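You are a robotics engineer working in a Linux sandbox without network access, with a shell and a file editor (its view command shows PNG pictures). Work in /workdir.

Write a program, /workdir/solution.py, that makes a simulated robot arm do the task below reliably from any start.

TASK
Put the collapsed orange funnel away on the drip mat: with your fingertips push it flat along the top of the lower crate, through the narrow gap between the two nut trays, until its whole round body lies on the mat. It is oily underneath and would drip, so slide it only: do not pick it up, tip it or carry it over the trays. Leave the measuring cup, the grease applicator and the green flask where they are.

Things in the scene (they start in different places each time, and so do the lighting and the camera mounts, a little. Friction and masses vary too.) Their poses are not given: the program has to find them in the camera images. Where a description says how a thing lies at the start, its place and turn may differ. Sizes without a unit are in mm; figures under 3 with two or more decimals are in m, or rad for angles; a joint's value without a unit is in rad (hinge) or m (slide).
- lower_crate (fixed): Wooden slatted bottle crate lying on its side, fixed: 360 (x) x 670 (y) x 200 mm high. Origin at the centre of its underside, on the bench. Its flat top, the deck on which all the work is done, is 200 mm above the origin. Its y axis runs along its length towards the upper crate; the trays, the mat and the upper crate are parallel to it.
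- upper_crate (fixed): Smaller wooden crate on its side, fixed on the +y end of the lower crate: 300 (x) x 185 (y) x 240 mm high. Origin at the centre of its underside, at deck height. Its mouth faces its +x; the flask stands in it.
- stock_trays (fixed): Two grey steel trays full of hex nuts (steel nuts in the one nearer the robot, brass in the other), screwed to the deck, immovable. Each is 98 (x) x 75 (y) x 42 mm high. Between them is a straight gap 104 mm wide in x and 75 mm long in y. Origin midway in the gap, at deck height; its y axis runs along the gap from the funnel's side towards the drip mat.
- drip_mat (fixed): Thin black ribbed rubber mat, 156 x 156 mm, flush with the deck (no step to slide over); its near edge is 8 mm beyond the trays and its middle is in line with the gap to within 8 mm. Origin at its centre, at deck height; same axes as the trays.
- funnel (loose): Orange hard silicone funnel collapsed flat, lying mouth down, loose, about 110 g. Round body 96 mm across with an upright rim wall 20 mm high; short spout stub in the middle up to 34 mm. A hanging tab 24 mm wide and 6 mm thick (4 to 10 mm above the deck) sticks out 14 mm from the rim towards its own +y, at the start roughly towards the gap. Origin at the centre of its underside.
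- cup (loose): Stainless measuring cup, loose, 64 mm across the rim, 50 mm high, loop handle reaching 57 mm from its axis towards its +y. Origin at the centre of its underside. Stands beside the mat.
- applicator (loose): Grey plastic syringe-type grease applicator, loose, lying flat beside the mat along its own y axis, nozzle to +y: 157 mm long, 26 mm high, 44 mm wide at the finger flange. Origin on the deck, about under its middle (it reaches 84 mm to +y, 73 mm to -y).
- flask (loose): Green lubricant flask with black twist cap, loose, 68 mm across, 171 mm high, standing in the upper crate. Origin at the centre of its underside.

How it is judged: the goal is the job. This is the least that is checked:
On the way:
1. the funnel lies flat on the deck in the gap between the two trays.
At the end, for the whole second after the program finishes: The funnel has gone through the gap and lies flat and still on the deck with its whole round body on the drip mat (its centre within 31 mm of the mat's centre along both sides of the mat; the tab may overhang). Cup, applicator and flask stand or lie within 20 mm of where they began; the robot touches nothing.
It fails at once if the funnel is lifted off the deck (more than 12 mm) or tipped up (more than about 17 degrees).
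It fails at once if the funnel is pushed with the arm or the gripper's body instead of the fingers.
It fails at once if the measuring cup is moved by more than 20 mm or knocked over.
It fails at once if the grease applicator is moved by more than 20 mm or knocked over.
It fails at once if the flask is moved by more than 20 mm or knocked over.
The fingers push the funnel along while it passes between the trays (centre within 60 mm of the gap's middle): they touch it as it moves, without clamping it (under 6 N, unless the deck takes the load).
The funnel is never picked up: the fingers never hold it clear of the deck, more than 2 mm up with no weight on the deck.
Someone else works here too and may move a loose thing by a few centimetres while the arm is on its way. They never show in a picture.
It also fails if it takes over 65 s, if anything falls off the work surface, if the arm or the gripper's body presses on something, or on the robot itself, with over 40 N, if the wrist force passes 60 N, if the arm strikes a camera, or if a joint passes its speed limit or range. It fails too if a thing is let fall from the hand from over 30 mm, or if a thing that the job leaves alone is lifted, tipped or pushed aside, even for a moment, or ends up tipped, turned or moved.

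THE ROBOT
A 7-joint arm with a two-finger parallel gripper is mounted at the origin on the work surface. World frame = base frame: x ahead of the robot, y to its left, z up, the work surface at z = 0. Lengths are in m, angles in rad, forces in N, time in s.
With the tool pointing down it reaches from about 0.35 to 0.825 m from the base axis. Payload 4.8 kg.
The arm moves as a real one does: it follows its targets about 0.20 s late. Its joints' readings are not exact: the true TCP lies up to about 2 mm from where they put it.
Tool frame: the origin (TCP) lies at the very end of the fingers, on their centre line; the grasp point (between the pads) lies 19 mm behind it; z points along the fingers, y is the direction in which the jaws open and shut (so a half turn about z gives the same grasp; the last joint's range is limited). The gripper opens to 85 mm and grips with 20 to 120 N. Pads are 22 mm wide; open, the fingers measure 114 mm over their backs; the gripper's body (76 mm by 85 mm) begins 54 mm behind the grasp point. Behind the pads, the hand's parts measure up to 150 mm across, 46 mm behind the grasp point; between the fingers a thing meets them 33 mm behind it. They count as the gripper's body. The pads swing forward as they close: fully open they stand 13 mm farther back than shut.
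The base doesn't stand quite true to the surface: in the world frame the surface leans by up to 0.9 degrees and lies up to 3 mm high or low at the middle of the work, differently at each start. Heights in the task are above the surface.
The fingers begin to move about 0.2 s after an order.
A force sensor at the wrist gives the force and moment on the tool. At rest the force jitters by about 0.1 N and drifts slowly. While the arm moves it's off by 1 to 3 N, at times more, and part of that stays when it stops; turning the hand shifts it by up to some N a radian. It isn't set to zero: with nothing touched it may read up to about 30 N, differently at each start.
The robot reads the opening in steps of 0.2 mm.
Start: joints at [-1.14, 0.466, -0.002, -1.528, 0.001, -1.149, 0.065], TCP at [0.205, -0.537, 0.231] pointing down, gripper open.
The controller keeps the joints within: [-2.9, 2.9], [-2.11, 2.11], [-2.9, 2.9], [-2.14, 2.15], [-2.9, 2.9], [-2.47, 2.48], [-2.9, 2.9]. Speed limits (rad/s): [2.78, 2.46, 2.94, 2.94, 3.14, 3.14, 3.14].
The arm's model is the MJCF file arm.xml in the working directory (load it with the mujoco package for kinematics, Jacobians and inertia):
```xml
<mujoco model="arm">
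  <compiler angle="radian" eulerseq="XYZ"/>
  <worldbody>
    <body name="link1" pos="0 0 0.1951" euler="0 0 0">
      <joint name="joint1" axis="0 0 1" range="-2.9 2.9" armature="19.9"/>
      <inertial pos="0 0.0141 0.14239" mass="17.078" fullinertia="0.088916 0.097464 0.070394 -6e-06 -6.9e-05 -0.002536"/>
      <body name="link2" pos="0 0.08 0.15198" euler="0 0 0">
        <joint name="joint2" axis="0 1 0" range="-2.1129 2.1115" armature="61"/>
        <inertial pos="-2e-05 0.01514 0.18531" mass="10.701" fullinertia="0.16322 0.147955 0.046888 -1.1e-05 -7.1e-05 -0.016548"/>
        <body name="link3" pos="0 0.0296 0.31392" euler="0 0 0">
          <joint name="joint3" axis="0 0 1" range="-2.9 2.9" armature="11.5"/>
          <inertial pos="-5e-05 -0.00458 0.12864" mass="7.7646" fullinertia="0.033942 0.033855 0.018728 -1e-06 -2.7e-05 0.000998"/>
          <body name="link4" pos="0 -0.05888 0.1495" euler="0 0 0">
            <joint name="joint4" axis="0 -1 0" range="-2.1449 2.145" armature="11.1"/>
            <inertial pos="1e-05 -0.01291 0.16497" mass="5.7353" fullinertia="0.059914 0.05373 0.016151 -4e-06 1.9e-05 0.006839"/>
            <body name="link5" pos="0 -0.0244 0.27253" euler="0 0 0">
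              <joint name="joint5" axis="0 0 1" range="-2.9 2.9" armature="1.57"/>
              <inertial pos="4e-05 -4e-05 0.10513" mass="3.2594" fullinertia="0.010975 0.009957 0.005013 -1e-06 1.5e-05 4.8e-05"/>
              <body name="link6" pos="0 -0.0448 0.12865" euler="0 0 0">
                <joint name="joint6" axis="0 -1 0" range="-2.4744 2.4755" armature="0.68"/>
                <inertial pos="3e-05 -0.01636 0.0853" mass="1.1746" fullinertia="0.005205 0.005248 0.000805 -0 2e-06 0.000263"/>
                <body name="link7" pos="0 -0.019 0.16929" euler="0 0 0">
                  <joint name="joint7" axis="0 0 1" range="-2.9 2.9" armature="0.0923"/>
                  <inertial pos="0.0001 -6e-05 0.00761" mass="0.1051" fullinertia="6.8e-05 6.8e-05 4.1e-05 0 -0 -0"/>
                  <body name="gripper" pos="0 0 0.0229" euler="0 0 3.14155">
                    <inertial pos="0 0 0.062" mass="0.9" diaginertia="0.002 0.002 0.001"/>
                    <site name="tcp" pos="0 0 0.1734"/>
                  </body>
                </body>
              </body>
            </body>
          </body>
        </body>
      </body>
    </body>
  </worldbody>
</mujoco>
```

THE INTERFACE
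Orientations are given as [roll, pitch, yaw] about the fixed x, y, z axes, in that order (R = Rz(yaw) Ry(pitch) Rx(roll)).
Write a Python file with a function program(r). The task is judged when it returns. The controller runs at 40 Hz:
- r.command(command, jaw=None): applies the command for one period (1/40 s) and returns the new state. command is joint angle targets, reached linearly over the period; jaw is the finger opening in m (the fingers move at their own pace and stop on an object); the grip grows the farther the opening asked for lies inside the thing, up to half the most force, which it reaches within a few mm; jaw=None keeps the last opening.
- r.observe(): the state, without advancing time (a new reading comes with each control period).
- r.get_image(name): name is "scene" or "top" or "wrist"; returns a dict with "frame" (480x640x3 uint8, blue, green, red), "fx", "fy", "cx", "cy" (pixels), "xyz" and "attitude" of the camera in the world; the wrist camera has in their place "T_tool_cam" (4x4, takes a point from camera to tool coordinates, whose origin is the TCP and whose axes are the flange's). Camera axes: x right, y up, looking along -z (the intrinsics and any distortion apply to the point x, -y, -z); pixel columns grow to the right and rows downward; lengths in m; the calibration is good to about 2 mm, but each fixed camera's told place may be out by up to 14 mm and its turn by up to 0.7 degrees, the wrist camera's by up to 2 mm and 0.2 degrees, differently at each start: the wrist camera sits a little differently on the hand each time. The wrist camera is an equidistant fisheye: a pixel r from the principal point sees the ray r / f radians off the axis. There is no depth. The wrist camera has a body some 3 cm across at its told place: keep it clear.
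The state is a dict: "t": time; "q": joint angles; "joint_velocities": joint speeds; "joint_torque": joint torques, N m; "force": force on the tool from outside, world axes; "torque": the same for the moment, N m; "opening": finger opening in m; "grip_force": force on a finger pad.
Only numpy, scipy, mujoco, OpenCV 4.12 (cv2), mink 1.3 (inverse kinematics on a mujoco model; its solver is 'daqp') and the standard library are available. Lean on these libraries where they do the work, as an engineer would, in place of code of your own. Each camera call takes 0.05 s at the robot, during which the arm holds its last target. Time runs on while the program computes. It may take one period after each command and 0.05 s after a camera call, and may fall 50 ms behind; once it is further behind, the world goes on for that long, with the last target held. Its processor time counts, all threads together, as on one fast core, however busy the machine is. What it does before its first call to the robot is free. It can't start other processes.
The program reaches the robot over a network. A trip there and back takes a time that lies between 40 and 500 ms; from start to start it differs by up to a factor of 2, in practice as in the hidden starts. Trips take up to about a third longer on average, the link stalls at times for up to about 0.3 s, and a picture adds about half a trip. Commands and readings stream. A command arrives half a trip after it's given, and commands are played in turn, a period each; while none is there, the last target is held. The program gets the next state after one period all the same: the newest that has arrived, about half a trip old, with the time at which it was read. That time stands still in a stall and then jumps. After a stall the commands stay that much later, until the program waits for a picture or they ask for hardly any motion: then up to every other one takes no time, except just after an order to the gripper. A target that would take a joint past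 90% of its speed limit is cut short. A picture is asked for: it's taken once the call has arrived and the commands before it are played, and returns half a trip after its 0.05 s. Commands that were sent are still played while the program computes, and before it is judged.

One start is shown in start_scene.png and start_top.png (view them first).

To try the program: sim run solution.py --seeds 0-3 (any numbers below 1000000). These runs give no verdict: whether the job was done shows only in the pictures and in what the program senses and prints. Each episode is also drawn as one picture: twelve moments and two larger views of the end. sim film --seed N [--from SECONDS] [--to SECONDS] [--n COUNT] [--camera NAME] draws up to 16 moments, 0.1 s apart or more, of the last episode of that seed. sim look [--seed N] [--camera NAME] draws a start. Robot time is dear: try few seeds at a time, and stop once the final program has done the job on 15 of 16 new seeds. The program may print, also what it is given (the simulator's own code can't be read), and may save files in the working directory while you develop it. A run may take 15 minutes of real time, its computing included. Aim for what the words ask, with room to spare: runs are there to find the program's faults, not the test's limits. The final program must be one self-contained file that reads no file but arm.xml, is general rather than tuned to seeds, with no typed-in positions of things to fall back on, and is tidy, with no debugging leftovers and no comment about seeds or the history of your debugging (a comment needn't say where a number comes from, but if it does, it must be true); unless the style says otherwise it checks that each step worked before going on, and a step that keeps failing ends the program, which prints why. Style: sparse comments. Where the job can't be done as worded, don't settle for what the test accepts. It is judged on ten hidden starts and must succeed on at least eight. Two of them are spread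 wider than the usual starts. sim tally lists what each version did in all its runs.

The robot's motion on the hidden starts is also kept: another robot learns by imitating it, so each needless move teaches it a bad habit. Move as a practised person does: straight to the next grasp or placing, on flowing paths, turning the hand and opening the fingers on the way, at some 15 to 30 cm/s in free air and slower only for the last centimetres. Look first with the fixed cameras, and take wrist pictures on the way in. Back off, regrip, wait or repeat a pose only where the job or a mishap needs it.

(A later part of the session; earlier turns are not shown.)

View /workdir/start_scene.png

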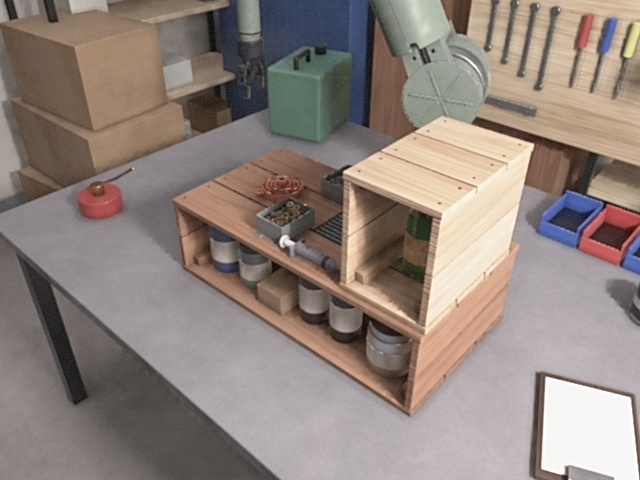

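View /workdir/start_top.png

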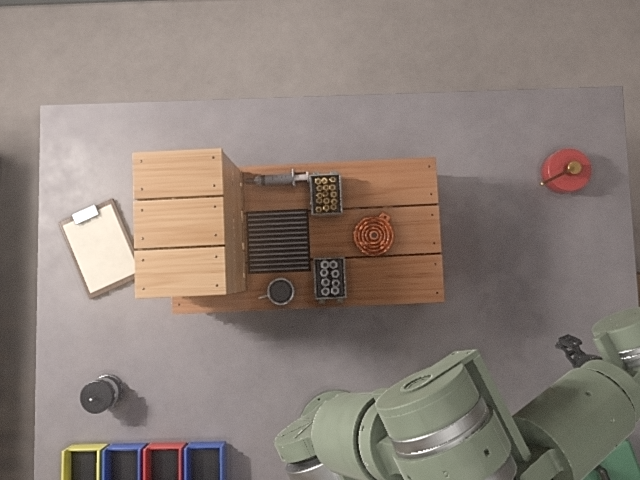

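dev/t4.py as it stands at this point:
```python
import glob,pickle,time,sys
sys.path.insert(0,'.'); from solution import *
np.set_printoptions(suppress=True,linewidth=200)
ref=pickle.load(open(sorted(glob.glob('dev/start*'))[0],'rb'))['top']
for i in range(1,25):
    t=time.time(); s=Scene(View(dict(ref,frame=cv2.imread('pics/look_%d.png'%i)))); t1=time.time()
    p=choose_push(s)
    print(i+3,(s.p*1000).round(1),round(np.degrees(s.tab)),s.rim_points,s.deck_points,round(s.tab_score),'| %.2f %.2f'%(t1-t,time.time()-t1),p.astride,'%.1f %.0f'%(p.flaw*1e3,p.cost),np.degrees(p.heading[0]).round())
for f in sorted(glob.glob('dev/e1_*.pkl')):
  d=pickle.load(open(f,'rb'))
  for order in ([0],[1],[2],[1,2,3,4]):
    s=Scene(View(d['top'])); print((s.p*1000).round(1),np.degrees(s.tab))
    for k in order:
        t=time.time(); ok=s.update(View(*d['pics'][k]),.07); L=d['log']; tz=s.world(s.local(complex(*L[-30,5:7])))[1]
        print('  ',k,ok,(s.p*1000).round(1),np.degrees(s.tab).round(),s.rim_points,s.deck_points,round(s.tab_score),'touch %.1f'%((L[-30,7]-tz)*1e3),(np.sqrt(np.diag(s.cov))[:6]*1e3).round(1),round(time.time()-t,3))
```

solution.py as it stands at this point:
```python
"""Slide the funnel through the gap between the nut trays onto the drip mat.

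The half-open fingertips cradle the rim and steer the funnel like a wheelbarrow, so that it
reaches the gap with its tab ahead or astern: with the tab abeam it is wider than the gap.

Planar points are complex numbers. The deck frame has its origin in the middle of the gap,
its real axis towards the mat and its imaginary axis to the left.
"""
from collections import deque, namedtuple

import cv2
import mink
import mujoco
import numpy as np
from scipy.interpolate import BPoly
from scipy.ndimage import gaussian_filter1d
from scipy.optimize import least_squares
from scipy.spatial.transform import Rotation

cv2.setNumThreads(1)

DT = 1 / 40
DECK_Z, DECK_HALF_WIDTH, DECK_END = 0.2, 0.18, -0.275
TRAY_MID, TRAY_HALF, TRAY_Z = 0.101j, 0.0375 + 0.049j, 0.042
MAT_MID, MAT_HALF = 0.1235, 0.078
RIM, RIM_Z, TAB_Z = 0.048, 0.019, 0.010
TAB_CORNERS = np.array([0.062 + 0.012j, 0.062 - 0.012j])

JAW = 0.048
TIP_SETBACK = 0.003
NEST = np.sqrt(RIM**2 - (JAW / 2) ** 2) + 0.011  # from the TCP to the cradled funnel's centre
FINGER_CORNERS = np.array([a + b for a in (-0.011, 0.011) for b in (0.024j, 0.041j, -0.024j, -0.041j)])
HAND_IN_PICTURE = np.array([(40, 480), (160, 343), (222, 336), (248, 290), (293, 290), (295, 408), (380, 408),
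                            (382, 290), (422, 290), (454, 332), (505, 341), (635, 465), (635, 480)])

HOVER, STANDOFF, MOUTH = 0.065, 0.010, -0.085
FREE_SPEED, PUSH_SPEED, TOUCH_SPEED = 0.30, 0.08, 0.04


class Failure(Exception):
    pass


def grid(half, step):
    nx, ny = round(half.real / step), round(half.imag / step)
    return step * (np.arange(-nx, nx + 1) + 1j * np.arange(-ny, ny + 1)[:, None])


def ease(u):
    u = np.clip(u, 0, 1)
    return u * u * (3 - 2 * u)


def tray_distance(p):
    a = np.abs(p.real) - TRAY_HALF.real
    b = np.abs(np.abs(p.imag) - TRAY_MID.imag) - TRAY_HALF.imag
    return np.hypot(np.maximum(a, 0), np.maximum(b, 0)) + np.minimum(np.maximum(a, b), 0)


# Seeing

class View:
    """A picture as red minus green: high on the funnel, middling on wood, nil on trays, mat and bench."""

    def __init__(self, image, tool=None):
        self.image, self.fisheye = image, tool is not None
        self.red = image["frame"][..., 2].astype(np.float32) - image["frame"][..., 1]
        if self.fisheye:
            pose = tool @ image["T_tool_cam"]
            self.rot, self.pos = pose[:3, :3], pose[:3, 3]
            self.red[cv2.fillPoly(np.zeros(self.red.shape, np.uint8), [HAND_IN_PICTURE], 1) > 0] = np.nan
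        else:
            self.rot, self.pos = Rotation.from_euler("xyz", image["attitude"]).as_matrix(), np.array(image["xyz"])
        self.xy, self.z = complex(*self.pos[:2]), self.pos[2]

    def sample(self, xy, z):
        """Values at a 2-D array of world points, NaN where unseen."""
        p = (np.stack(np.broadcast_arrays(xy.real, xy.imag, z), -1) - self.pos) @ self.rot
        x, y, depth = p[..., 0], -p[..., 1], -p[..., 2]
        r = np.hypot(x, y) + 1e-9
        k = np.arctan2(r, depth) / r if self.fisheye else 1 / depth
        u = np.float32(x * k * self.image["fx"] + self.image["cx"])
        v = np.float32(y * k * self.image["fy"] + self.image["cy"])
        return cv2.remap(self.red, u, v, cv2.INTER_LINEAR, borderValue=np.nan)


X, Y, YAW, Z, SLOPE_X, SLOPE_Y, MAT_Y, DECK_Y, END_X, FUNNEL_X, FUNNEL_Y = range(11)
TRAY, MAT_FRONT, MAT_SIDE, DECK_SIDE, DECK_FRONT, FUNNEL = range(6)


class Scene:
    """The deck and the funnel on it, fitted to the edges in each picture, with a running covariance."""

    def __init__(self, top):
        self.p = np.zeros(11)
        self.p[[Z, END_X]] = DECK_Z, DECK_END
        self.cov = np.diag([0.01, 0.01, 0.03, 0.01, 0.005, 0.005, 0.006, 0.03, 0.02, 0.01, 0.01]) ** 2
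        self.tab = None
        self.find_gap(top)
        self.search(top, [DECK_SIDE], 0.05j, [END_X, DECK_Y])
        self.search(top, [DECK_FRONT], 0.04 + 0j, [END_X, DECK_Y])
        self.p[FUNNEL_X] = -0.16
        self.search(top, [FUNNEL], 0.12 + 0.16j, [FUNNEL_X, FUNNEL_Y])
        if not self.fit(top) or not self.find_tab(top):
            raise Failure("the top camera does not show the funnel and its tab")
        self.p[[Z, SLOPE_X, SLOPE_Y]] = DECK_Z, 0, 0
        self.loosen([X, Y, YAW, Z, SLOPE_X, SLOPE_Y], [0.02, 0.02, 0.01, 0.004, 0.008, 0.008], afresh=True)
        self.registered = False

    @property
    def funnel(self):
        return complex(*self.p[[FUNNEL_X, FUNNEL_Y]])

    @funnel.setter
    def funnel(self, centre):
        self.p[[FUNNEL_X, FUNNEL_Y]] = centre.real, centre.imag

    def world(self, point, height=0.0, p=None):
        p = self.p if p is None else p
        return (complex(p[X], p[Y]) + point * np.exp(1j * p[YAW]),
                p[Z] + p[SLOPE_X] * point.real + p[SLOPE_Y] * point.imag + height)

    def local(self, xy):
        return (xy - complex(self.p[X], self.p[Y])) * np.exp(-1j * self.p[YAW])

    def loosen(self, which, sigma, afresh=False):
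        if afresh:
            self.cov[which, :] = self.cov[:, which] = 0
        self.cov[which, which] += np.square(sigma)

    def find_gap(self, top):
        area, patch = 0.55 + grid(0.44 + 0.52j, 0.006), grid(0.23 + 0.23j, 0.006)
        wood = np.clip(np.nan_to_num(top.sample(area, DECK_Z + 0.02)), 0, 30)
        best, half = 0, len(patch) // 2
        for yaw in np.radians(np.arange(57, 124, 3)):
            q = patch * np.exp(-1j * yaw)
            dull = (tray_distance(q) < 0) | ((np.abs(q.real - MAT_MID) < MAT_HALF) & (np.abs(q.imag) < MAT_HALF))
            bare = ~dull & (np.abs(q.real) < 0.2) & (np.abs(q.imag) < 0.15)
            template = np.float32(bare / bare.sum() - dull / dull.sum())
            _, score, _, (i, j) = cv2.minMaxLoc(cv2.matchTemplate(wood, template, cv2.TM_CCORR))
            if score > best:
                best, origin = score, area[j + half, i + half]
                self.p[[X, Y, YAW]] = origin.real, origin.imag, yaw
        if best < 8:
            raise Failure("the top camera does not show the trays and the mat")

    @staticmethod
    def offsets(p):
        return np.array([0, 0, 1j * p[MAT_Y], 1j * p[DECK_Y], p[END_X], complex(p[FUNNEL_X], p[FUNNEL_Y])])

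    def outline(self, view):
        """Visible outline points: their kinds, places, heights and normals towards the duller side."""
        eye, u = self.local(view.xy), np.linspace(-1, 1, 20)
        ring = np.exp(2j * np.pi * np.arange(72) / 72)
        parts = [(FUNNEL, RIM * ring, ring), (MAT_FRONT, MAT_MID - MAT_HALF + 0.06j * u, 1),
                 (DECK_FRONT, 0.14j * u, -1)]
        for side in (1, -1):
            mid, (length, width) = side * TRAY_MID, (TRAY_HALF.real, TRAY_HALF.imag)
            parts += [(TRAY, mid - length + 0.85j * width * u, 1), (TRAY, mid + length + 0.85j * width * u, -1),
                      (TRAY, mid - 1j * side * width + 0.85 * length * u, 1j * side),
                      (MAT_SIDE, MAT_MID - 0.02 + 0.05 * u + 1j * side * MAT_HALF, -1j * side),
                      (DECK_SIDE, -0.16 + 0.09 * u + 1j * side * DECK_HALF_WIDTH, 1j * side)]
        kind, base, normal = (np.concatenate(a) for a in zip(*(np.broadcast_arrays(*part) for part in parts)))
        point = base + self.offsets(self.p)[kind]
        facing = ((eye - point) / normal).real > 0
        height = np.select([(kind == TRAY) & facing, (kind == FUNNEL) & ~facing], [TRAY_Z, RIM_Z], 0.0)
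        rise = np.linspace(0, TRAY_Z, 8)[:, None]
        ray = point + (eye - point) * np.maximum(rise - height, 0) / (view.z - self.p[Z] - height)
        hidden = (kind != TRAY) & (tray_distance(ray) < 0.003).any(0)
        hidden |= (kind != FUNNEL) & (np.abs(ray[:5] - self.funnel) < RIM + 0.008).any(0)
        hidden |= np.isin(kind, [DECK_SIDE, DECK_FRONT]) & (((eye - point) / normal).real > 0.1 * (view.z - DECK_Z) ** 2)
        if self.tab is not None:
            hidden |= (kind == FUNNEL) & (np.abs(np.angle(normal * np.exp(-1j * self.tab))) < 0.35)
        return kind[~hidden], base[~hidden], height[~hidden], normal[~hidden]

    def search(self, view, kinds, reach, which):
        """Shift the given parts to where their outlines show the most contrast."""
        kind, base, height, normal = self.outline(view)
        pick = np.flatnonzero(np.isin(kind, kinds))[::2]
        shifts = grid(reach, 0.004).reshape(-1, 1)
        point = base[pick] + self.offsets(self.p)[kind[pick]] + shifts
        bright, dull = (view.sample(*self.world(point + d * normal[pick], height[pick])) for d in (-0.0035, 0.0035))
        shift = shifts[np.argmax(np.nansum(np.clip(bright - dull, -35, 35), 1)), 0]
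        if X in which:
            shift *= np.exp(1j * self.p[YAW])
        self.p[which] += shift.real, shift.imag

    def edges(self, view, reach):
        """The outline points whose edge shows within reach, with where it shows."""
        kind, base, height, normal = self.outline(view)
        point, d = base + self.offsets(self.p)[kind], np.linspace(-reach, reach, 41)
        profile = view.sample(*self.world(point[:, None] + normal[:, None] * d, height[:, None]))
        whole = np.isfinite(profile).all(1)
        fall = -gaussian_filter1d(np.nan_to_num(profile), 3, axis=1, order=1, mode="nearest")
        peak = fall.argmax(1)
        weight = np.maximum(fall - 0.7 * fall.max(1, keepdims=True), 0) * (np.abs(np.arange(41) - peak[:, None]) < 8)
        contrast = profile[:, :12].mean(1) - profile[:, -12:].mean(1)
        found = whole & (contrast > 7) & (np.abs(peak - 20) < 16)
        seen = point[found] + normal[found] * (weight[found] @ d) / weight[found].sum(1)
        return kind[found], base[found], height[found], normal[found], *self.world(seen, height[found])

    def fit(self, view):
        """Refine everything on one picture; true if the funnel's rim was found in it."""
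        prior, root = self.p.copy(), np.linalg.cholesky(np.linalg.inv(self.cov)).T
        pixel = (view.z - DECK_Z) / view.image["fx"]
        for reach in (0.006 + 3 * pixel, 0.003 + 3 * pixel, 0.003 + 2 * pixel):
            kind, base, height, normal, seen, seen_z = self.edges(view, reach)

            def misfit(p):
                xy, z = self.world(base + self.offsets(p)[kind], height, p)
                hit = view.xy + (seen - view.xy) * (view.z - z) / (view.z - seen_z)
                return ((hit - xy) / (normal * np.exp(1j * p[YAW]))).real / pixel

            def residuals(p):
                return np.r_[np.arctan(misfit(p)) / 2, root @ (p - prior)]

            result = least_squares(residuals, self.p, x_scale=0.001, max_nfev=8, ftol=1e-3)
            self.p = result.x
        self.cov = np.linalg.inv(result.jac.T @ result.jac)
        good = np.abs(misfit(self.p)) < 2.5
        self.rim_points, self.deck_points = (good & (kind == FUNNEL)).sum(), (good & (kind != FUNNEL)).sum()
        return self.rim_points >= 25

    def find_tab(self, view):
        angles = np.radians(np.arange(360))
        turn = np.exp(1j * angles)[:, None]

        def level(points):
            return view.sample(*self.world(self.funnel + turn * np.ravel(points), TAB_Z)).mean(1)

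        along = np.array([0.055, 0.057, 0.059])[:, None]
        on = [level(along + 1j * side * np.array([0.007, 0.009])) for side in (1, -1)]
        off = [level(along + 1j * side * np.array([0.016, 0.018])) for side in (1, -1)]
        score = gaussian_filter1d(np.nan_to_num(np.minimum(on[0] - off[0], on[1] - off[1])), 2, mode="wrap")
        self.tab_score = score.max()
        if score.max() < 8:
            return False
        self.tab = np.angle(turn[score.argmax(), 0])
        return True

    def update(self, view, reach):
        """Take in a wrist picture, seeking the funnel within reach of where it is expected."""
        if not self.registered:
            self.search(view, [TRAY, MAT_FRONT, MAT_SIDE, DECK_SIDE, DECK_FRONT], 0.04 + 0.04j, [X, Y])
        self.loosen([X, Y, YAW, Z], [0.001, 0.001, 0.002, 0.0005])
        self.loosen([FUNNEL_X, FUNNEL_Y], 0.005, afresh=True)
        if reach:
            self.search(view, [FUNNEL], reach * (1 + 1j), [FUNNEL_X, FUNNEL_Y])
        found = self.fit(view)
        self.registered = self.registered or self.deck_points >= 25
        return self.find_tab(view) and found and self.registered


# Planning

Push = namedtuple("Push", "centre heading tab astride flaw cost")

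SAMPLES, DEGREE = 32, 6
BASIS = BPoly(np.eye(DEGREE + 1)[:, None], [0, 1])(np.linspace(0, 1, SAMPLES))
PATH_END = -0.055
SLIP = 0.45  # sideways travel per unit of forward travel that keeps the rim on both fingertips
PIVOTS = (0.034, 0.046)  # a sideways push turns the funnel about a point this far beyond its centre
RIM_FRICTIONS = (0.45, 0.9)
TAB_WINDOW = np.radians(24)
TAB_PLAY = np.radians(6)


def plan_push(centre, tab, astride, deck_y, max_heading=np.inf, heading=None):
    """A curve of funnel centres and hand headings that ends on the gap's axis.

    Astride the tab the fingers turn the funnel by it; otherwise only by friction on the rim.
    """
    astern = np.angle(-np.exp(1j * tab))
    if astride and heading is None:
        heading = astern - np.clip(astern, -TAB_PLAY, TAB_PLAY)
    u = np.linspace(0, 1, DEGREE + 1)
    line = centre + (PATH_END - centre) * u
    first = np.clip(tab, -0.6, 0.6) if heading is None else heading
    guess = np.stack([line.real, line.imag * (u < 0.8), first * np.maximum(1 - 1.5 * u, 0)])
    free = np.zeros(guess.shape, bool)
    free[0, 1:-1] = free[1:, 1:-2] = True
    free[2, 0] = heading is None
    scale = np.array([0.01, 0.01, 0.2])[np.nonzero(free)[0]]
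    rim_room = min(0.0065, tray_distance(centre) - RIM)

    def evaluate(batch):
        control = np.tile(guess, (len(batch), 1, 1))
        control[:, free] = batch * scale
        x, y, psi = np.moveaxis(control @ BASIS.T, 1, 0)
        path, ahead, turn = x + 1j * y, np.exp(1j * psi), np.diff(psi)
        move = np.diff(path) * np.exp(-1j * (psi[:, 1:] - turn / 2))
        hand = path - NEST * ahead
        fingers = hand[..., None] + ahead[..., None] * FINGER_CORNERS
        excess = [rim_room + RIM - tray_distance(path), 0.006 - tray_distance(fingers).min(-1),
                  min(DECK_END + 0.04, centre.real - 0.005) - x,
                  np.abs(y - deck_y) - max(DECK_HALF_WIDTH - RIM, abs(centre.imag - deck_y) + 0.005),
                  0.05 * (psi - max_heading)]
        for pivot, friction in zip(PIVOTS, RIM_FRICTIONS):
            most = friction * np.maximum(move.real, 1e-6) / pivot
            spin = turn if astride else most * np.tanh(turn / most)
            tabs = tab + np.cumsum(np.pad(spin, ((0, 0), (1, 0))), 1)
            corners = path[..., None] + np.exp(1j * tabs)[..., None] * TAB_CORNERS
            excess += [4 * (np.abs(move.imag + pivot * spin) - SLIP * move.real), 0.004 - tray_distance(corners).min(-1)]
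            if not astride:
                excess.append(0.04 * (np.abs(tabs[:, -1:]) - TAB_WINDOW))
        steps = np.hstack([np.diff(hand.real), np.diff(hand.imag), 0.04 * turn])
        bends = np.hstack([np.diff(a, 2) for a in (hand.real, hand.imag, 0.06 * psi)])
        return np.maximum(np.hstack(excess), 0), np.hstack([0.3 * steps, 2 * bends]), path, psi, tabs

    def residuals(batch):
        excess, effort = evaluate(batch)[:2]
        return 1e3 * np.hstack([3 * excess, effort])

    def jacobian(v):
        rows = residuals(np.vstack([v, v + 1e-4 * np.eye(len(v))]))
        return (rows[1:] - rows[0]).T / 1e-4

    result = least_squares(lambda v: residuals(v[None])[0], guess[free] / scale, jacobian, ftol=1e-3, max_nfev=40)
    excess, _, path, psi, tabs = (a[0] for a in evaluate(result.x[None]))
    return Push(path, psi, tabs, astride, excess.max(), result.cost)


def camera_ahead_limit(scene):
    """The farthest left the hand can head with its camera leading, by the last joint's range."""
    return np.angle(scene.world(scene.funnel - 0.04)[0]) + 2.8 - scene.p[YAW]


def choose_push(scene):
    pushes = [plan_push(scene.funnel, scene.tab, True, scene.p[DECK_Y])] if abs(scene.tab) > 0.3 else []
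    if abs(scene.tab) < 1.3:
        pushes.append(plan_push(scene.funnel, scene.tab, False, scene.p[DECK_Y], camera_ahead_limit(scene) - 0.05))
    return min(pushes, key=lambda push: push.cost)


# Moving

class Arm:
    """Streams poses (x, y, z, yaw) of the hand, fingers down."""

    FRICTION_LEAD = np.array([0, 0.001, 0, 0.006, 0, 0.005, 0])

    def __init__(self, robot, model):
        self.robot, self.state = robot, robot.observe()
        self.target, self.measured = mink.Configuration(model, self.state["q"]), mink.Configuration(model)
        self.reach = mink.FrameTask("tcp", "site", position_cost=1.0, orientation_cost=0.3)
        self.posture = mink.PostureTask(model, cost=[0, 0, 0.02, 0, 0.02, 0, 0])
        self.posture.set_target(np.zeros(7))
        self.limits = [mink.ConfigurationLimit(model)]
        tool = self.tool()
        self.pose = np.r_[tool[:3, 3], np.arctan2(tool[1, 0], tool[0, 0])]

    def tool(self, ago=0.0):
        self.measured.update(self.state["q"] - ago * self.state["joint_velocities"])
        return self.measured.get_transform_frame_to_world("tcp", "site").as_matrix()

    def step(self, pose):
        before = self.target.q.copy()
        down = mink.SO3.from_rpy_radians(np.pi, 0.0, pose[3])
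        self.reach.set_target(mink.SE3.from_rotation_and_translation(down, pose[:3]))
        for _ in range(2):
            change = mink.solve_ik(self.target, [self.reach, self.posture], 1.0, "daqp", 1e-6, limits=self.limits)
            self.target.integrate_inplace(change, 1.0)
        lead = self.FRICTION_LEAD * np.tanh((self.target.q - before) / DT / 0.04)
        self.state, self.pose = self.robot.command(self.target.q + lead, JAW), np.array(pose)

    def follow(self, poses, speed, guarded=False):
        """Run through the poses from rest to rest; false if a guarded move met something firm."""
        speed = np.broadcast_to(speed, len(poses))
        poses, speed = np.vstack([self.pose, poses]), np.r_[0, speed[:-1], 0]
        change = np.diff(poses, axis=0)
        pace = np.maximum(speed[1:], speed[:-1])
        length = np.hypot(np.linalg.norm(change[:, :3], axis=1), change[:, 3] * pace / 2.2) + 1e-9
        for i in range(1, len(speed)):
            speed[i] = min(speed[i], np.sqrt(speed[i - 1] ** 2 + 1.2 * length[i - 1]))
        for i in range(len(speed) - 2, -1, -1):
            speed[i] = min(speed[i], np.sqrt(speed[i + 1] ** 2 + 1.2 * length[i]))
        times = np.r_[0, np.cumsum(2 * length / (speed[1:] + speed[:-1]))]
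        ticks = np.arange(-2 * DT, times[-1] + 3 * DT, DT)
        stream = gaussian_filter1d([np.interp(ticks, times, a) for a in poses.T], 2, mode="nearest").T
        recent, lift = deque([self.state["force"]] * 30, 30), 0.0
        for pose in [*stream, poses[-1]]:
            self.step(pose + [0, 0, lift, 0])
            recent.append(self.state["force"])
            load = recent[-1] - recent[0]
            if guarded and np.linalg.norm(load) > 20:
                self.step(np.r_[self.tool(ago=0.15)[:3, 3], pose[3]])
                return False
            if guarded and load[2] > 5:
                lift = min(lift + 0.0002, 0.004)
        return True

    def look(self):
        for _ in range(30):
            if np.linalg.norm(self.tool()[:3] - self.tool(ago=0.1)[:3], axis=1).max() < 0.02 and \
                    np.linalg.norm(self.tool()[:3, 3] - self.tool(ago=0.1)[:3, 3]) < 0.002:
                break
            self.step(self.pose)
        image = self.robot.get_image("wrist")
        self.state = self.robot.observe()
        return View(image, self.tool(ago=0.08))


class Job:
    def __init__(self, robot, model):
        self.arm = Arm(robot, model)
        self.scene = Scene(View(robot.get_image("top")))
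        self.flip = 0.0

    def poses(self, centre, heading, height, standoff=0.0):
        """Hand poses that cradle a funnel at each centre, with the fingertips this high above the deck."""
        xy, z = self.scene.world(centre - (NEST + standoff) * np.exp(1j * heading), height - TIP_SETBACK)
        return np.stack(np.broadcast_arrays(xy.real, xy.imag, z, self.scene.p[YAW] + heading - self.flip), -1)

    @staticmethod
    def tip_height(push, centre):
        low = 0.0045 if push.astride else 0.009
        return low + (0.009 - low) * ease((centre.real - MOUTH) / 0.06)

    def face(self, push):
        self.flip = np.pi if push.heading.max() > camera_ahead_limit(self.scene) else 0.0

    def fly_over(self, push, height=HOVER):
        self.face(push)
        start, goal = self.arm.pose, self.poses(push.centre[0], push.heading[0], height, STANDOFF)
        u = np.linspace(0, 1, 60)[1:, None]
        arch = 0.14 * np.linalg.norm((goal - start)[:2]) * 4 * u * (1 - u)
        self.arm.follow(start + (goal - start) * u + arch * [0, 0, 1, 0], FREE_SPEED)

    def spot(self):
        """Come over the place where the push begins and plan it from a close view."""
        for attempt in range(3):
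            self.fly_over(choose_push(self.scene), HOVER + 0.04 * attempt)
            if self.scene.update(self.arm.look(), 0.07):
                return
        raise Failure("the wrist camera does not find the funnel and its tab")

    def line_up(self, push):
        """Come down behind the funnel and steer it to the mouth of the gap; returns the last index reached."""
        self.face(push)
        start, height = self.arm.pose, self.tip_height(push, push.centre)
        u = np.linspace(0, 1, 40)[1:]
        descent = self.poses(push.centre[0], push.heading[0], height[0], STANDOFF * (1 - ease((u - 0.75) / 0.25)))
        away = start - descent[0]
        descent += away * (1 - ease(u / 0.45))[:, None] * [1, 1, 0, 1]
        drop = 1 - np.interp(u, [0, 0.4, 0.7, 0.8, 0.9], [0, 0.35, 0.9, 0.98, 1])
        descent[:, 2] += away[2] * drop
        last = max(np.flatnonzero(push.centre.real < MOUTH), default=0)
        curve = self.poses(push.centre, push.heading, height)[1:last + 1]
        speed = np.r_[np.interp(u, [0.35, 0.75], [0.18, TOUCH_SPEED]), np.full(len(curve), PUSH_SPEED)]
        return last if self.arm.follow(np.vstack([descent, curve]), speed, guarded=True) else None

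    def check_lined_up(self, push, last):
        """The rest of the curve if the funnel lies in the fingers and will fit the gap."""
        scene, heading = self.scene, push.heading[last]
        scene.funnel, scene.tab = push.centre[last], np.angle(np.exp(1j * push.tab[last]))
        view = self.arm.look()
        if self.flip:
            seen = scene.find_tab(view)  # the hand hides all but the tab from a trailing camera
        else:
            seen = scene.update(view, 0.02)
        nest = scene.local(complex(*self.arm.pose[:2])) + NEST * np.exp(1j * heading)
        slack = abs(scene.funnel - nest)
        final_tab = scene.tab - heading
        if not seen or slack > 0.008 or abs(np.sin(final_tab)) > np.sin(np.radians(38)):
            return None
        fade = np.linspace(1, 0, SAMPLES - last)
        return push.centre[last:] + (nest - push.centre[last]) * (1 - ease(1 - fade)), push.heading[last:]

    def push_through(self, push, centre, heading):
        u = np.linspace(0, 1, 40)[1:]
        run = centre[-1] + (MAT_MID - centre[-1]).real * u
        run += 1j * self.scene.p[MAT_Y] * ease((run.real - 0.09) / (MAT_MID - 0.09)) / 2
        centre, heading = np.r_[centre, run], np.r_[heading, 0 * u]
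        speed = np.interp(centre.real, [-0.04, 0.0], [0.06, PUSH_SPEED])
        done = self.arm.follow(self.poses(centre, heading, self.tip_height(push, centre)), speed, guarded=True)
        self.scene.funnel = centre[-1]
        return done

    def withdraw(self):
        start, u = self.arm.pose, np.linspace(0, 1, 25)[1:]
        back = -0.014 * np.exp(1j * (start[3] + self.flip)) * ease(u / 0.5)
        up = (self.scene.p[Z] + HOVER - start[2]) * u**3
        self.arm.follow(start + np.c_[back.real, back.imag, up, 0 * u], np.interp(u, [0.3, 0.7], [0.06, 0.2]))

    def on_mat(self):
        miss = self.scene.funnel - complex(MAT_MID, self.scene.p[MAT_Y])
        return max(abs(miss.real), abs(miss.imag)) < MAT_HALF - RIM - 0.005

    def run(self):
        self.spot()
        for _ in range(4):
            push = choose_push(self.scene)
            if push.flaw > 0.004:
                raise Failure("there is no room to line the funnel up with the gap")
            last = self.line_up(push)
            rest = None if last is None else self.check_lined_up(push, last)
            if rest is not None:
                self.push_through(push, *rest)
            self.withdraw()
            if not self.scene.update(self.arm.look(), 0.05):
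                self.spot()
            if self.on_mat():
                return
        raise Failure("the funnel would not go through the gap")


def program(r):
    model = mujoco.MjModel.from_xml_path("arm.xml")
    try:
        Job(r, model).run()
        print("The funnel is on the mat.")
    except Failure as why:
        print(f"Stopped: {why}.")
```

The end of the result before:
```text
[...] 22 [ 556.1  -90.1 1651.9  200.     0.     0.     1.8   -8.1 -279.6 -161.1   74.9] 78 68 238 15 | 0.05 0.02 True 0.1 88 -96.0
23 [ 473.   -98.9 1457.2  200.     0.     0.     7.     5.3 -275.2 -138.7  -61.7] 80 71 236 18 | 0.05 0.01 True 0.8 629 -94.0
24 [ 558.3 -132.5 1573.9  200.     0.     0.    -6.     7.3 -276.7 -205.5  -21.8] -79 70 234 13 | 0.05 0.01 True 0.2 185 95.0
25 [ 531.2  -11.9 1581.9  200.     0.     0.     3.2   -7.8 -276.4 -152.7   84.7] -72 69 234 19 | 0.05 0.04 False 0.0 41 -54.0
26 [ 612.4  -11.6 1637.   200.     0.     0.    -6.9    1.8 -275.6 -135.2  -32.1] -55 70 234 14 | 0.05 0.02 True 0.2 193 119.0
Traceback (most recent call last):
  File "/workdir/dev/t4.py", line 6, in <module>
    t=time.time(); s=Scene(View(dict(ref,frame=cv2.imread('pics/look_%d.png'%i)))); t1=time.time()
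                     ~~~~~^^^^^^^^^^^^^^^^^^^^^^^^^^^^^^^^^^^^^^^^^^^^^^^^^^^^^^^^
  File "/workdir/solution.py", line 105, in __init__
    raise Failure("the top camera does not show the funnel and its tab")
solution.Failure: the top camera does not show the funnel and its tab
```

```bash
cd /workdir; sed -i 's/if score.max() < 8:/if score.max() < (8 if view.fisheye else 3):/' solution.py; OPENBLAS_NUM_THREADS=1 python dev/t4.py | tail -24
```

```text
26 [ 612.4  -11.6 1637.   200.     0.     0.    -6.9    1.8 -275.6 -135.2  -32.1] -55 70 234 14 | 0.04 0.02 True 0.2 193 119.0
27 [ 469.7 -160.3 1519.2  200.     0.     0.    -4.2   -4.  -276.  -142.7   21.9] 178 72 232 7 | 0.04 0.00 True 0.0 12 0.0
[ 487.    -5.2 1654.8  200.     0.     0.     5.9   -7.5 -278.4 -139.8   43.6] 96.00000000000001
   0 True [ 485.8   -0.3 1653.9  198.8    1.4    3.2    5.8   -7.3 -279.4 -139.2   43.1] 96.0 64 111 36 touch -1.1 [1.1 0.5 2.9 0.6 4.1 4.8] 0.02
[ 487.    -5.2 1654.8  200.     0.     0.     5.9   -7.5 -278.4 -139.8   43.6] 96.00000000000001
   1 True [ 484.8    0.2 1653.1  198.3    2.9    5.9    5.5   -7.4 -279.8 -139.3   42.6] 96.0 64 72 36 touch -0.2 [0.7 0.4 2.8 0.5 3.4 3.5] 0.022
[ 487.    -5.2 1654.8  200.     0.     0.     5.9   -7.5 -278.4 -139.8   43.6] 96.00000000000001
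   2 True [ 483.1   -0.5 1655.   197.3   -5.4   -6.8    5.9   -7.6 -278.4 -138.4   41.7] 97.0 64 40 36 touch -1.2 [1.7 0.8 4.4 1.1 5.6 5.5] 0.024
[ 487.    -5.2 1654.8  200.     0.     0.     5.9   -7.5 -278.4 -139.8   43.6] 96.00000000000001
   1 True [ 484.8    0.2 1653.1  198.3    2.9    5.9    5.5   -7.4 -279.8 -139.3   42.6] 96.0 64 72 36 touch -0.2 [0.7 0.4 2.8 0.5 3.4 3.5] 0.02
   2 True [ 484.7    0.3 1652.4  198.     2.7    5.3    5.6   -7.3 -280.  -139.3   42.8] 97.0 64 32 36 touch 0.1 [0.8 0.5 2.5 0.5 3.  2.9] 0.013
   3 False [ 484.     0.3 1652.6  198.9    3.4    4.9    5.1   -8.1 -279.7 -141.1   42.9] 97.0 42 122 0 touch -0.8 [0.3 0.1 1.3 0.4 2.5 2.5] 0.017
   4 False [ 483.8   -0.1 1653.2  199.5    2.8    4.8    5.1   -8.5 -279.5 -112.6  115. ] 41.0 1 107 29 touch -1.5 [0.3 0.2 1.5 0.3 2.1 2.1] 0.015
[ 545.7 -102.4 1438.2  200.     0.     0.     1.8   11.1 -277.6 -197.4   -6.2] -100.99999999999999
   0 True [ 554.7 -107.  1442.5  200.5    4.8    6.     1.7    9.9 -277.6 -196.3   -5.3] -102.0 31 121 26 touch 2.3 [0.5 0.8 3.3 0.8 4.8 5. ] 0.021
[ 545.7 -102.4 1438.2  200.     0.     0.     1.8   11.1 -277.6 -197.4   -6.2] -100.99999999999999
   1 False [ 555.8 -107.5 1442.   201.     3.2    9.5    1.4   10.6 -276.8 -222.9  -38.8] -101.0 13 86 4 touch 1.1 [0.5 0.9 2.9 0.7 4.6 5.1] 0.024
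[ 545.7 -102.4 1438.2  200.     0.     0.     1.8   11.1 -277.6 -197.4   -6.2] -100.99999999999999
   2 True [ 553.8 -105.8 1445.9  200.1   -4.7    5.7    1.7   10.8 -277.3 -196.    -7. ] -102.0 64 53 36 touch 0.9 [1.9 1.6 3.3 0.7 4.1 6.2] 0.021
[ 545.7 -102.4 1438.2  200.     0.     0.     1.8   11.1 -277.6 -197.4   -6.2] -100.99999999999999
   1 False [ 555.8 -107.5 1442.   201.     3.2    9.5    1.4   10.6 -276.8 -222.9  -38.8] -101.0 13 86 4 touch 1.1 [0.5 0.9 2.9 0.7 4.6 5.1] 0.023
   2 True [ 555.4 -106.6 1442.5  200.7   -1.1   14.1    1.5   10.6 -276.9 -195.4   -6.1] -102.0 64 53 36 touch 0.0 [0.7 0.9 2.2 0.5 2.9 3.4] 0.016
   3 False [ 555.2 -104.8 1443.1  200.3   -3.2   13.8    2.1   10.  -277.5 -200.    -6.7] -102.0 14 128 2 touch 0.0 [0.5 0.1 1.2 0.3 2.  2.6] 0.016
   4 False [ 555.1 -105.3 1442.5  200.5   -2.8   12.6    2.1   10.1 -277.5 -136.   -14.7] -102.0 0 86 0 touch 0.1 [0.4 0.2 1.7 0.3 1.7 2.2] 0.013
```

```bash
cd /workdir; cat > dev/t5.py <<'E'
import glob,pickle,time,sys
sys.path.insert(0,'.'); from solution import *
np.set_printoptions(suppress=True,linewidth=200)
def draw(s,v):
    kind,base,h,n,seen,sz=s.edges(v,.004); xy,z=s.world(base+s.offsets(s.p)[kind],h); r=((seen-xy)/(n*np.exp(1j*s.p[YAW]))).real*1e3
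    print('    ',' '.join('k%d h%d: %.2f±%.2f(%d)'%(k,hh*1e3,np.median(r[m]),r[m].std(),m.sum()) for k in range(6) for hh in np.unique(h) if (m:=(kind==k)&(h==hh)).sum()>3))
    im=v.image['frame'].copy(); keep=v.red
    out=[]
    for pts in (xy,seen):
        uv=[]
        for g in np.mgrid[:480,:640][::-1].astype(np.float32): v.red=g; uv.append(v.sample(pts[None],z[None])[0])
        out.append(np.array(uv).T)
    v.red=keep
    for P,c in zip(out,((0,255,0),(255,0,0))):
        for p in P[np.isfinite(P).all(1)]: cv2.circle(im,tuple(np.round(p).astype(int)),1,c,-1)
    cv2.polylines(im,[HAND_IN_PICTURE],True,(0,255,255)); return im
if __name__=='__main__':
  rows=[]
  for f in sorted(glob.glob('dev/e1_*.pkl')):
    d=pickle.load(open(f,'rb')); s=Scene(View(d['top'])); R=[]
    for k in (0,2,3):
        v=View(*d['pics'][k]); s.update(v,.03); R.append(draw(s,v))
    rows.append(np.hstack(R))
  cv2.imwrite('dev/a.png',np.vstack(rows))
E
python dev/t5.py
```

View /workdir/dev/a.png

```text
     k0 h0: -0.29±0.43(22) k0 h42: -0.03±0.45(15) k1 h0: 0.37±0.38(16) k2 h0: 0.12±0.24(32) k3 h0: -0.03±0.31(9) k4 h0: 0.07±0.33(16) k5 h19: -0.11±0.18(64)
     k0 h0: -0.27±0.29(6) k3 h0: 0.11±0.33(29) k4 h0: -0.91±0.51(6) k5 h19: -0.34±0.25(64)
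     k0 h0: -0.08±0.09(13) k0 h42: 0.01±0.36(73) k1 h0: 0.25±0.10(18) k3 h0: 0.15±0.33(30) k5 h0: -0.16±0.67(27) k5 h19: 0.02±0.53(17)
     k0 h0: 0.03±0.65(27) k0 h42: -0.01±0.74(23) k1 h0: 0.59±0.71(14) k2 h0: 0.10±0.46(27) k3 h0: 0.08±0.14(20) k4 h0: -0.06±0.54(11) k5 h0: -1.85±0.96(20) k5 h19: -0.09±0.34(21)
     k3 h0: 0.08±0.38(37) k4 h0: -0.06±0.17(16) k5 h19: -0.09±0.15(64)
     k0 h0: -0.16±0.11(6) k0 h42: 0.04±0.15(72) k1 h0: 0.07±0.06(18) k2 h0: 0.02±0.10(7) k3 h0: 0.05±0.27(29) k5 h0: -0.01±0.38(14)
```

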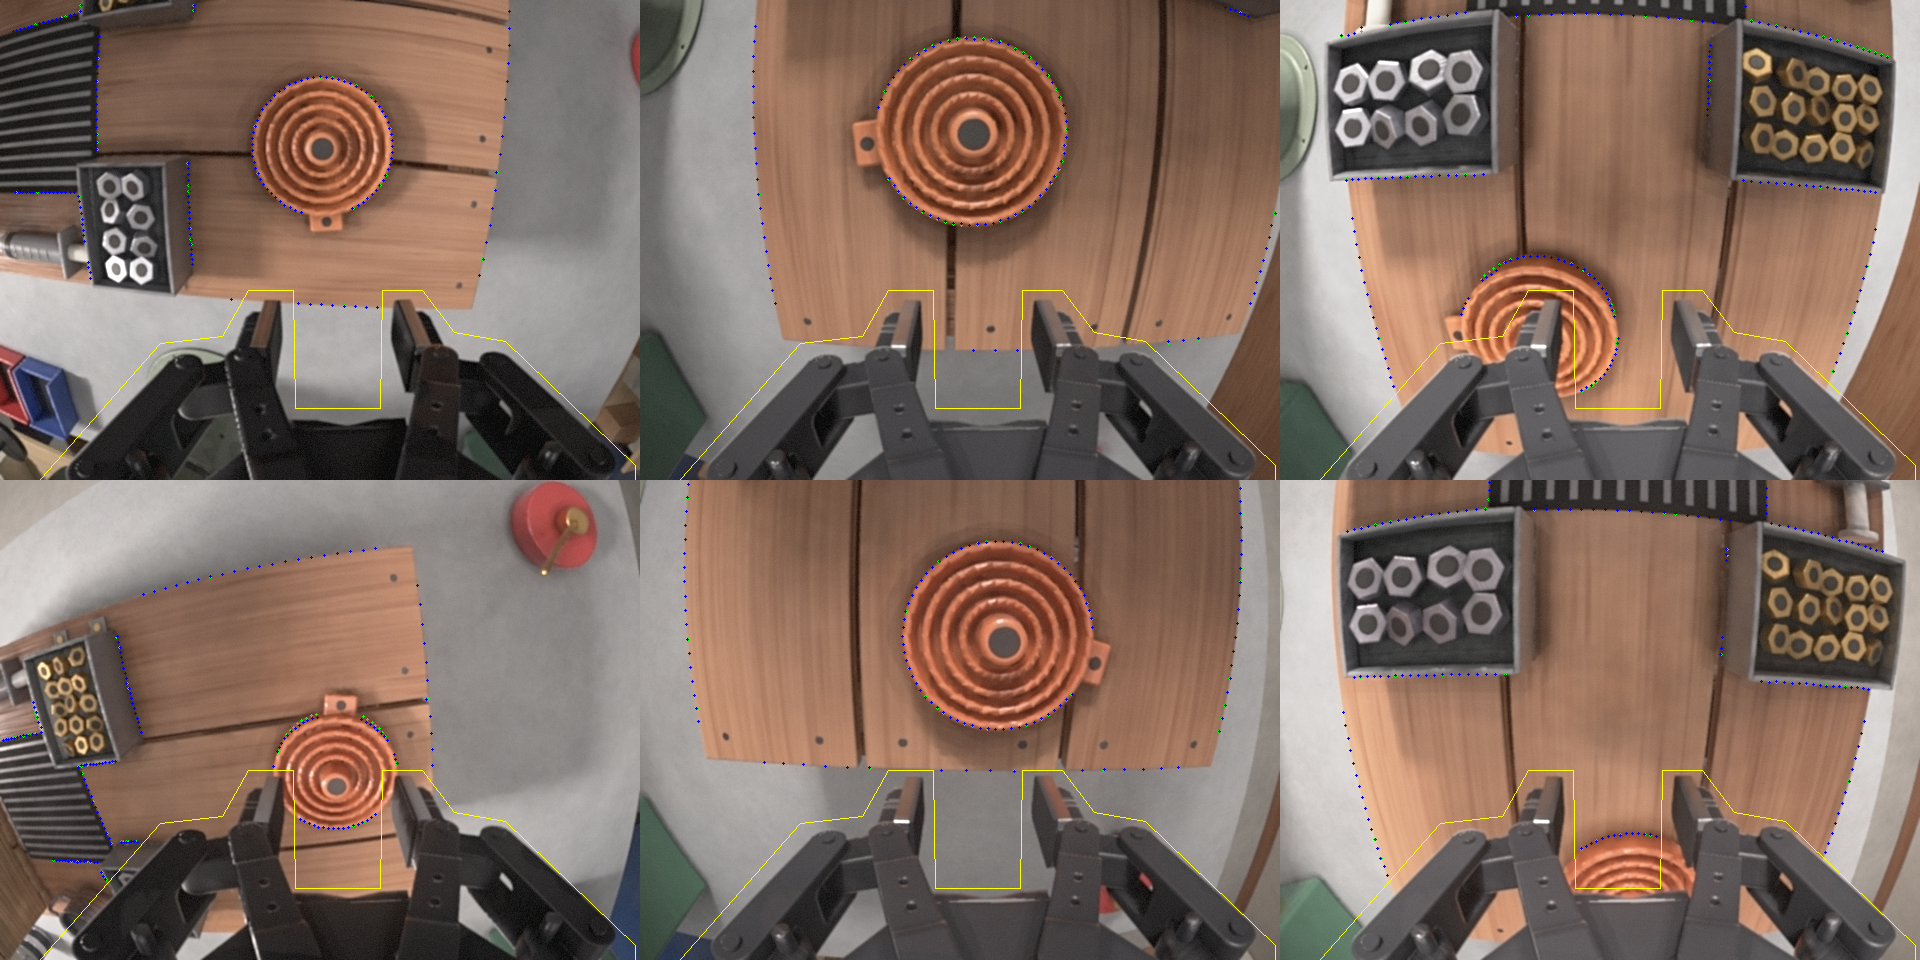

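```bash
cd /workdir; python - <<'E'
s=open('solution.py').read()
s=s.replace("""        facing = ((eye - point) / normal).real > 0
        height = np.select([(kind == TRAY) & facing, (kind == FUNNEL) & ~facing], [TRAY_Z, RIM_Z], 0.0)
""","""        beyond = ((eye - point) / normal).real
        height = np.select([(kind == TRAY) & (beyond > 0), kind == FUNNEL], [TRAY_Z, RIM_Z], 0.0)
""")
s=s.replace("""        hidden |= np.isin(kind, [DECK_SIDE, DECK_FRONT]) & (((eye - point) / normal).real > 0.1 * (view.z - DECK_Z) ** 2)
""","""        hidden |= np.isin(kind, [DECK_SIDE, DECK_FRONT, FUNNEL]) & (beyond > 0.015) & view.fisheye
""")
s=s.replace("ring = np.exp(2j * np.pi * np.arange(72) / 72)\n        parts = [(FUNNEL, RIM * ring, ring)","ring = np.exp(2j * np.pi * np.arange(72) / 72)\n        parts = [(FUNNEL, (RIM - 0.0003) * ring, ring)")
s=s.replace("""        start, goal = self.arm.pose, self.poses(push.centre[0], push.heading[0], height, STANDOFF)
""","""        standoff = -0.095 if self.flip else STANDOFF  # a trailing camera has to come over the funnel
        start, goal = self.arm.pose, self.poses(push.centre[0], push.heading[0], height, standoff)
""")
s=s.replace("up = (self.scene.p[Z] + HOVER - start[2]) * u**3","up = (self.scene.p[Z] + CLEAR - start[2]) * u**3")
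s=s.replace("HOVER, STANDOFF, MOUTH = 0.065, 0.010, -0.085","HOVER, CLEAR, STANDOFF, MOUTH = 0.075, 0.12, 0.010, -0.085")
s=s.replace("return self.rim_points >= 25","return self.rim_points >= 15")
open('solution.py','w').write(s)
E
cat > dev/wrap.py <<'E'
import os,pickle,time
exec(open('/workdir/solution.py').read())
np.set_printoptions(suppress=True,linewidth=200)
TOUCH=os.path.exists('/workdir/dev/TOUCH')
def program(r):
    D=dict(log=[],views=[],ev=[],plans=[]); model=mujoco.MjModel.from_xml_path("arm.xml")
    st=Arm.step
    def step(s,p):
        st(s,p); T=s.tool(); D['log'].append(np.r_[s.state['t'],p,T[:3,3],np.arctan2(T[1,0],T[0,0]),s.state['force'],s.state['q'],s.state['opening']])
    Arm.step=step
    lk=Arm.look
    def look(s):
        v=lk(s); D['views'].append((v.image,s.tool(.08),s.state['t'])); return v
    Arm.look=look
    top=[]; si=Scene.__init__
    def init(s,v): D['top']=v.image; si(s,v); print('top',(s.p*1e3).round(1),round(np.degrees(s.tab)))
    Scene.__init__=init
    up=Scene.update
    def update(s,v,*a,**k):
        ok=up(s,v,*a,**k); print('  upd',ok,(s.p*1e3).round(1),round(np.degrees(s.tab)),s.rim_points,s.deck_points,round(s.tab_score)); D['ev'].append((len(D['log']),s.p.copy())); return ok
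    Scene.update=update
    def trace(name):
        f=getattr(Job,name)
        def g(s,*a):
            t=s.arm.state['t']; n=len(D['log']); out=f(s,*a); x=''
            if name=='line_up':
                p=a[0]; D['plans'].append(tuple(p)); x='astride %s flip %d flaw %.1f cost %.0f head0 %.0f'%(p.astride,s.flip>0,p.flaw*1e3,p.cost,np.degrees(p.heading[0]))
                if out is not None: x+=' expect %s head %.0f tab %.0f'%(np.round(p.centre[out]*1e3,1),np.degrees(p.heading[out]),np.degrees(np.angle(np.exp(1j*p.tab[out]))))
            if name=='check_lined_up': x='tab %.0f score %.0f'%(np.degrees(s.scene.tab),s.scene.tab_score)
            print('%s %.2f-%.2f %s %s'%(name,t,s.arm.state['t'],'FAIL' if out is False or (out is None and name in('line_up','check_lined_up')) else '',x)); D.setdefault('ph',[]).append((name,n,len(D['log']))); return out
        setattr(Job,name,g)
    for n in ('fly_over','line_up','check_lined_up','push_through','withdraw'): trace(n)
    job=None
    try:
        job=Job(r,model); job.run(); print('OK')
    except Failure as e: print('Stopped',e)
    if TOUCH:
        a=job.arm; sc=job.scene; xy,z=sc.world(-.15+0j); p=np.r_[xy.real,xy.imag,z+.1,a.pose[3]]
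        a.follow(np.linspace(a.pose,p,20)[1:],.2); p[2]=z+.008; a.follow(np.linspace(a.pose,p,20)[1:],.1); a.look(); [a.step(a.pose) for _ in range(10)]
        f=a.state['force'][2]
        while a.state['force'][2]-f<2 and a.pose[2]>z-.01: a.step(a.pose-[0,0,.00008,0])
        print('touch at %.1f'%((a.tool()[2,3]-z)*1e3)); a.follow(np.linspace(a.pose,a.pose+[0,0,.03,0],10)[1:],.1)
    pickle.dump(D,open('/workdir/dev/run_%s.pkl'%(k:='%04d'%int(abs(D['top']['xyz'][0]*1e6)%1e4)),'wb')); print('saved',k)
E
touch dev/TOUCH; sim run dev/wrap.py --seeds 8,5,20
```

```text
seed 8: ran (26.96 s)
  peaks (forces smoothed over 0.04 s; joint_speed as a share of its limit): {'wrist_N': 13.13, 'joint_speed': 0.27}
  printed:
    top [ 486.9   -5.2 1654.7  200.     0.     0.     5.9   -7.5 -278.1 -139.    43.6] 96
    fly_over 0.00-2.20  
      upd True [ 485.3    0.1 1654.4  198.9    0.9    4.8    5.8   -7.3 -278.7 -138.9   43.2] 96 64 74 36
    line_up 3.02-6.07  astride True flip 0 flaw 0.1 cost 60 head0 -78 expect (-88.3-3.9j) head -6 tab 168
      upd False [ 483.5   -0.4 1654.   199.2   -0.5    3.2    4.8   -8.6 -278.4  -88.5   -5.7] 168 54 43 1
    check_lined_up 6.07-6.42 FAIL tab 168 score 1
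    withdraw 6.42-7.66  
      upd True [ 483.3   -0.4 1654.2  199.    -1.4    3.5    4.8   -8.7 -278.2  -88.3   -5.2] 163 64 57 32
    line_up 7.99-9.80  astride True flip 0 flaw 0.1 cost 4 head0 -11 expect (-85.3-7j) head -7 tab 167
      upd False [ 483.6   -0.1 1654.8  198.9   -1.5    2.7    4.8   -8.7 -278.3  -84.7   -5.2] 167 53 43 1
    check_lined_up 9.80-10.10 FAIL tab 167 score 1
    withdraw 10.10-11.32  
      upd True [ 483.4   -0.2 1653.9  199.    -1.7    2.7    4.8   -8.8 -278.3  -85.1   -5.9] 165 64 57 31
    line_up 11.92-13.58  astride True flip 0 flaw 0.1 cost 3 head0 -9 expect (-85.1-5.9j) head -9 tab 165
      upd False [ 483.6   -0.3 1653.5  199.1   -2.2    2.7    4.8   -8.8 -278.3  -84.    -6. ] 165 53 39 2
    check_lined_up 13.58-13.90 FAIL tab 165 score 2
    withdraw 13.90-15.12  
      upd True [ 483.3   -0.2 1653.6  198.9   -2.4    2.9    4.8   -8.9 -278.3  -85.1   -6. ] 165 63 55 32
    line_up 15.56-17.25  astride True flip 0 flaw 0.1 cost 3 head0 -9 expect (-85.1-6j) head -9 tab 165
      upd False [ 483.6   -0.2 1654.   199.    -2.8    2.7    4.8   -8.8 -278.3  -84.    -6. ] 165 54 41 2
    check_lined_up 17.25-17.54 FAIL tab 165 score 2
    withdraw 17.54-18.77  
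      upd True [ 483.2    0.  1653.7  198.8   -3.     3.     4.8   -8.9 -278.3  -85.3   -6.1] 165 63 56 32
    Stopped the funnel would not go through the gap
    touch at -1.4
    saved 1312
seed 5: ran (25.07 s)
  peaks (forces smoothed over 0.04 s; joint_speed as a share of its limit): {'wrist_N': 53.83, 'joint_speed': 0.21}
  printed:
    top [ 493.9   65.7 1497.6  200.     0.     0.     2.6   -8.3 -276.5 -207.7  -73.5] -96
    fly_over 0.00-2.58  
      upd True [ 494.7   62.2 1500.7  197.8    7.     2.3    2.3   -9.3 -277.4 -209.5  -75.8] -95 62 69 41
    line_up 3.19-5.09 FAIL astride True flip 1 flaw 0.1 cost 77 head0 79
    withdraw 5.09-6.34  
      upd True [ 494.1   62.  1500.   197.6    5.9    4.4    2.4   -9.6 -277.2 -207.6  -70.9] -97 17 27 44
    line_up 6.77-8.52 FAIL astride True flip 1 flaw 0.1 cost 73 head0 77
    withdraw 8.52-9.76  
      upd True [ 493.9   62.  1499.7  197.5    5.7    5.     2.4   -9.6 -277.2 -207.6  -70.6] -97 17 27 44
    line_up 10.21-11.97 FAIL astride True flip 1 flaw 0.1 cost 73 head0 77
    withdraw 11.97-13.22  
      upd True [ 493.9   61.7 1499.5  197.4    6.2    5.3    2.3   -9.6 -277.  -206.8  -69.6] -97 17 28 44
    line_up 13.55-15.26 FAIL astride True flip 1 flaw 0.1 cost 73 head0 77
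    withdraw 15.26-16.53  
      upd True [ 493.6   61.8 1499.4  197.5    6.     5.4    2.3   -9.6 -277.  -206.2  -68.5] -98 17 27 43
    Stopped the funnel would not go through the gap
    touch at -1.0
    saved 1995
seed 20: ran (19.47 s, 0.12 s of it while the program computed)
  peaks (forces smoothed over 0.04 s; joint_speed as a share of its limit): {'wrist_N': 16.49, 'joint_speed': 0.32}
  printed:
    top [ 567.3   15.  1585.   200.     0.     0.     4.1    6.5 -279.  -149.5   -8.4] 51
    fly_over 0.00-3.22  
      upd True [ 570.7   25.5 1575.5  200.4   -7.9   -2.6    4.1    6.5 -278.2 -149.5   -8.1] 50 64 62 31
    line_up 3.73-5.82  astride False flip 0 flaw 0.0 cost 14 head0 27 expect (-86.8-0.3j) head 8 tab 31
      upd True [ 569.5   25.4 1575.7  199.9  -10.9   -4.     3.9    5.8 -278.1  -86.3   -0.5] 34 53 30 30
    check_lined_up 5.82-6.12  tab 34 score 30
    push_through 6.12-9.32  
    withdraw 9.32-10.52  
      upd True [ 569.3   24.3 1574.3  200.6   -7.6   -3.7    3.3    5.6 -278.2  123.2    1.6] 25 64 88 55
    OK
    touch at -1.9
    saved 0598
seed 5 drawn, picture: /workdir/pics/film_11_5.png
seed 8 drawn, picture: /workdir/pics/film_11_8.png
seed 20 drawn, picture: /workdir/pics/film_11_20.png
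3 run
```

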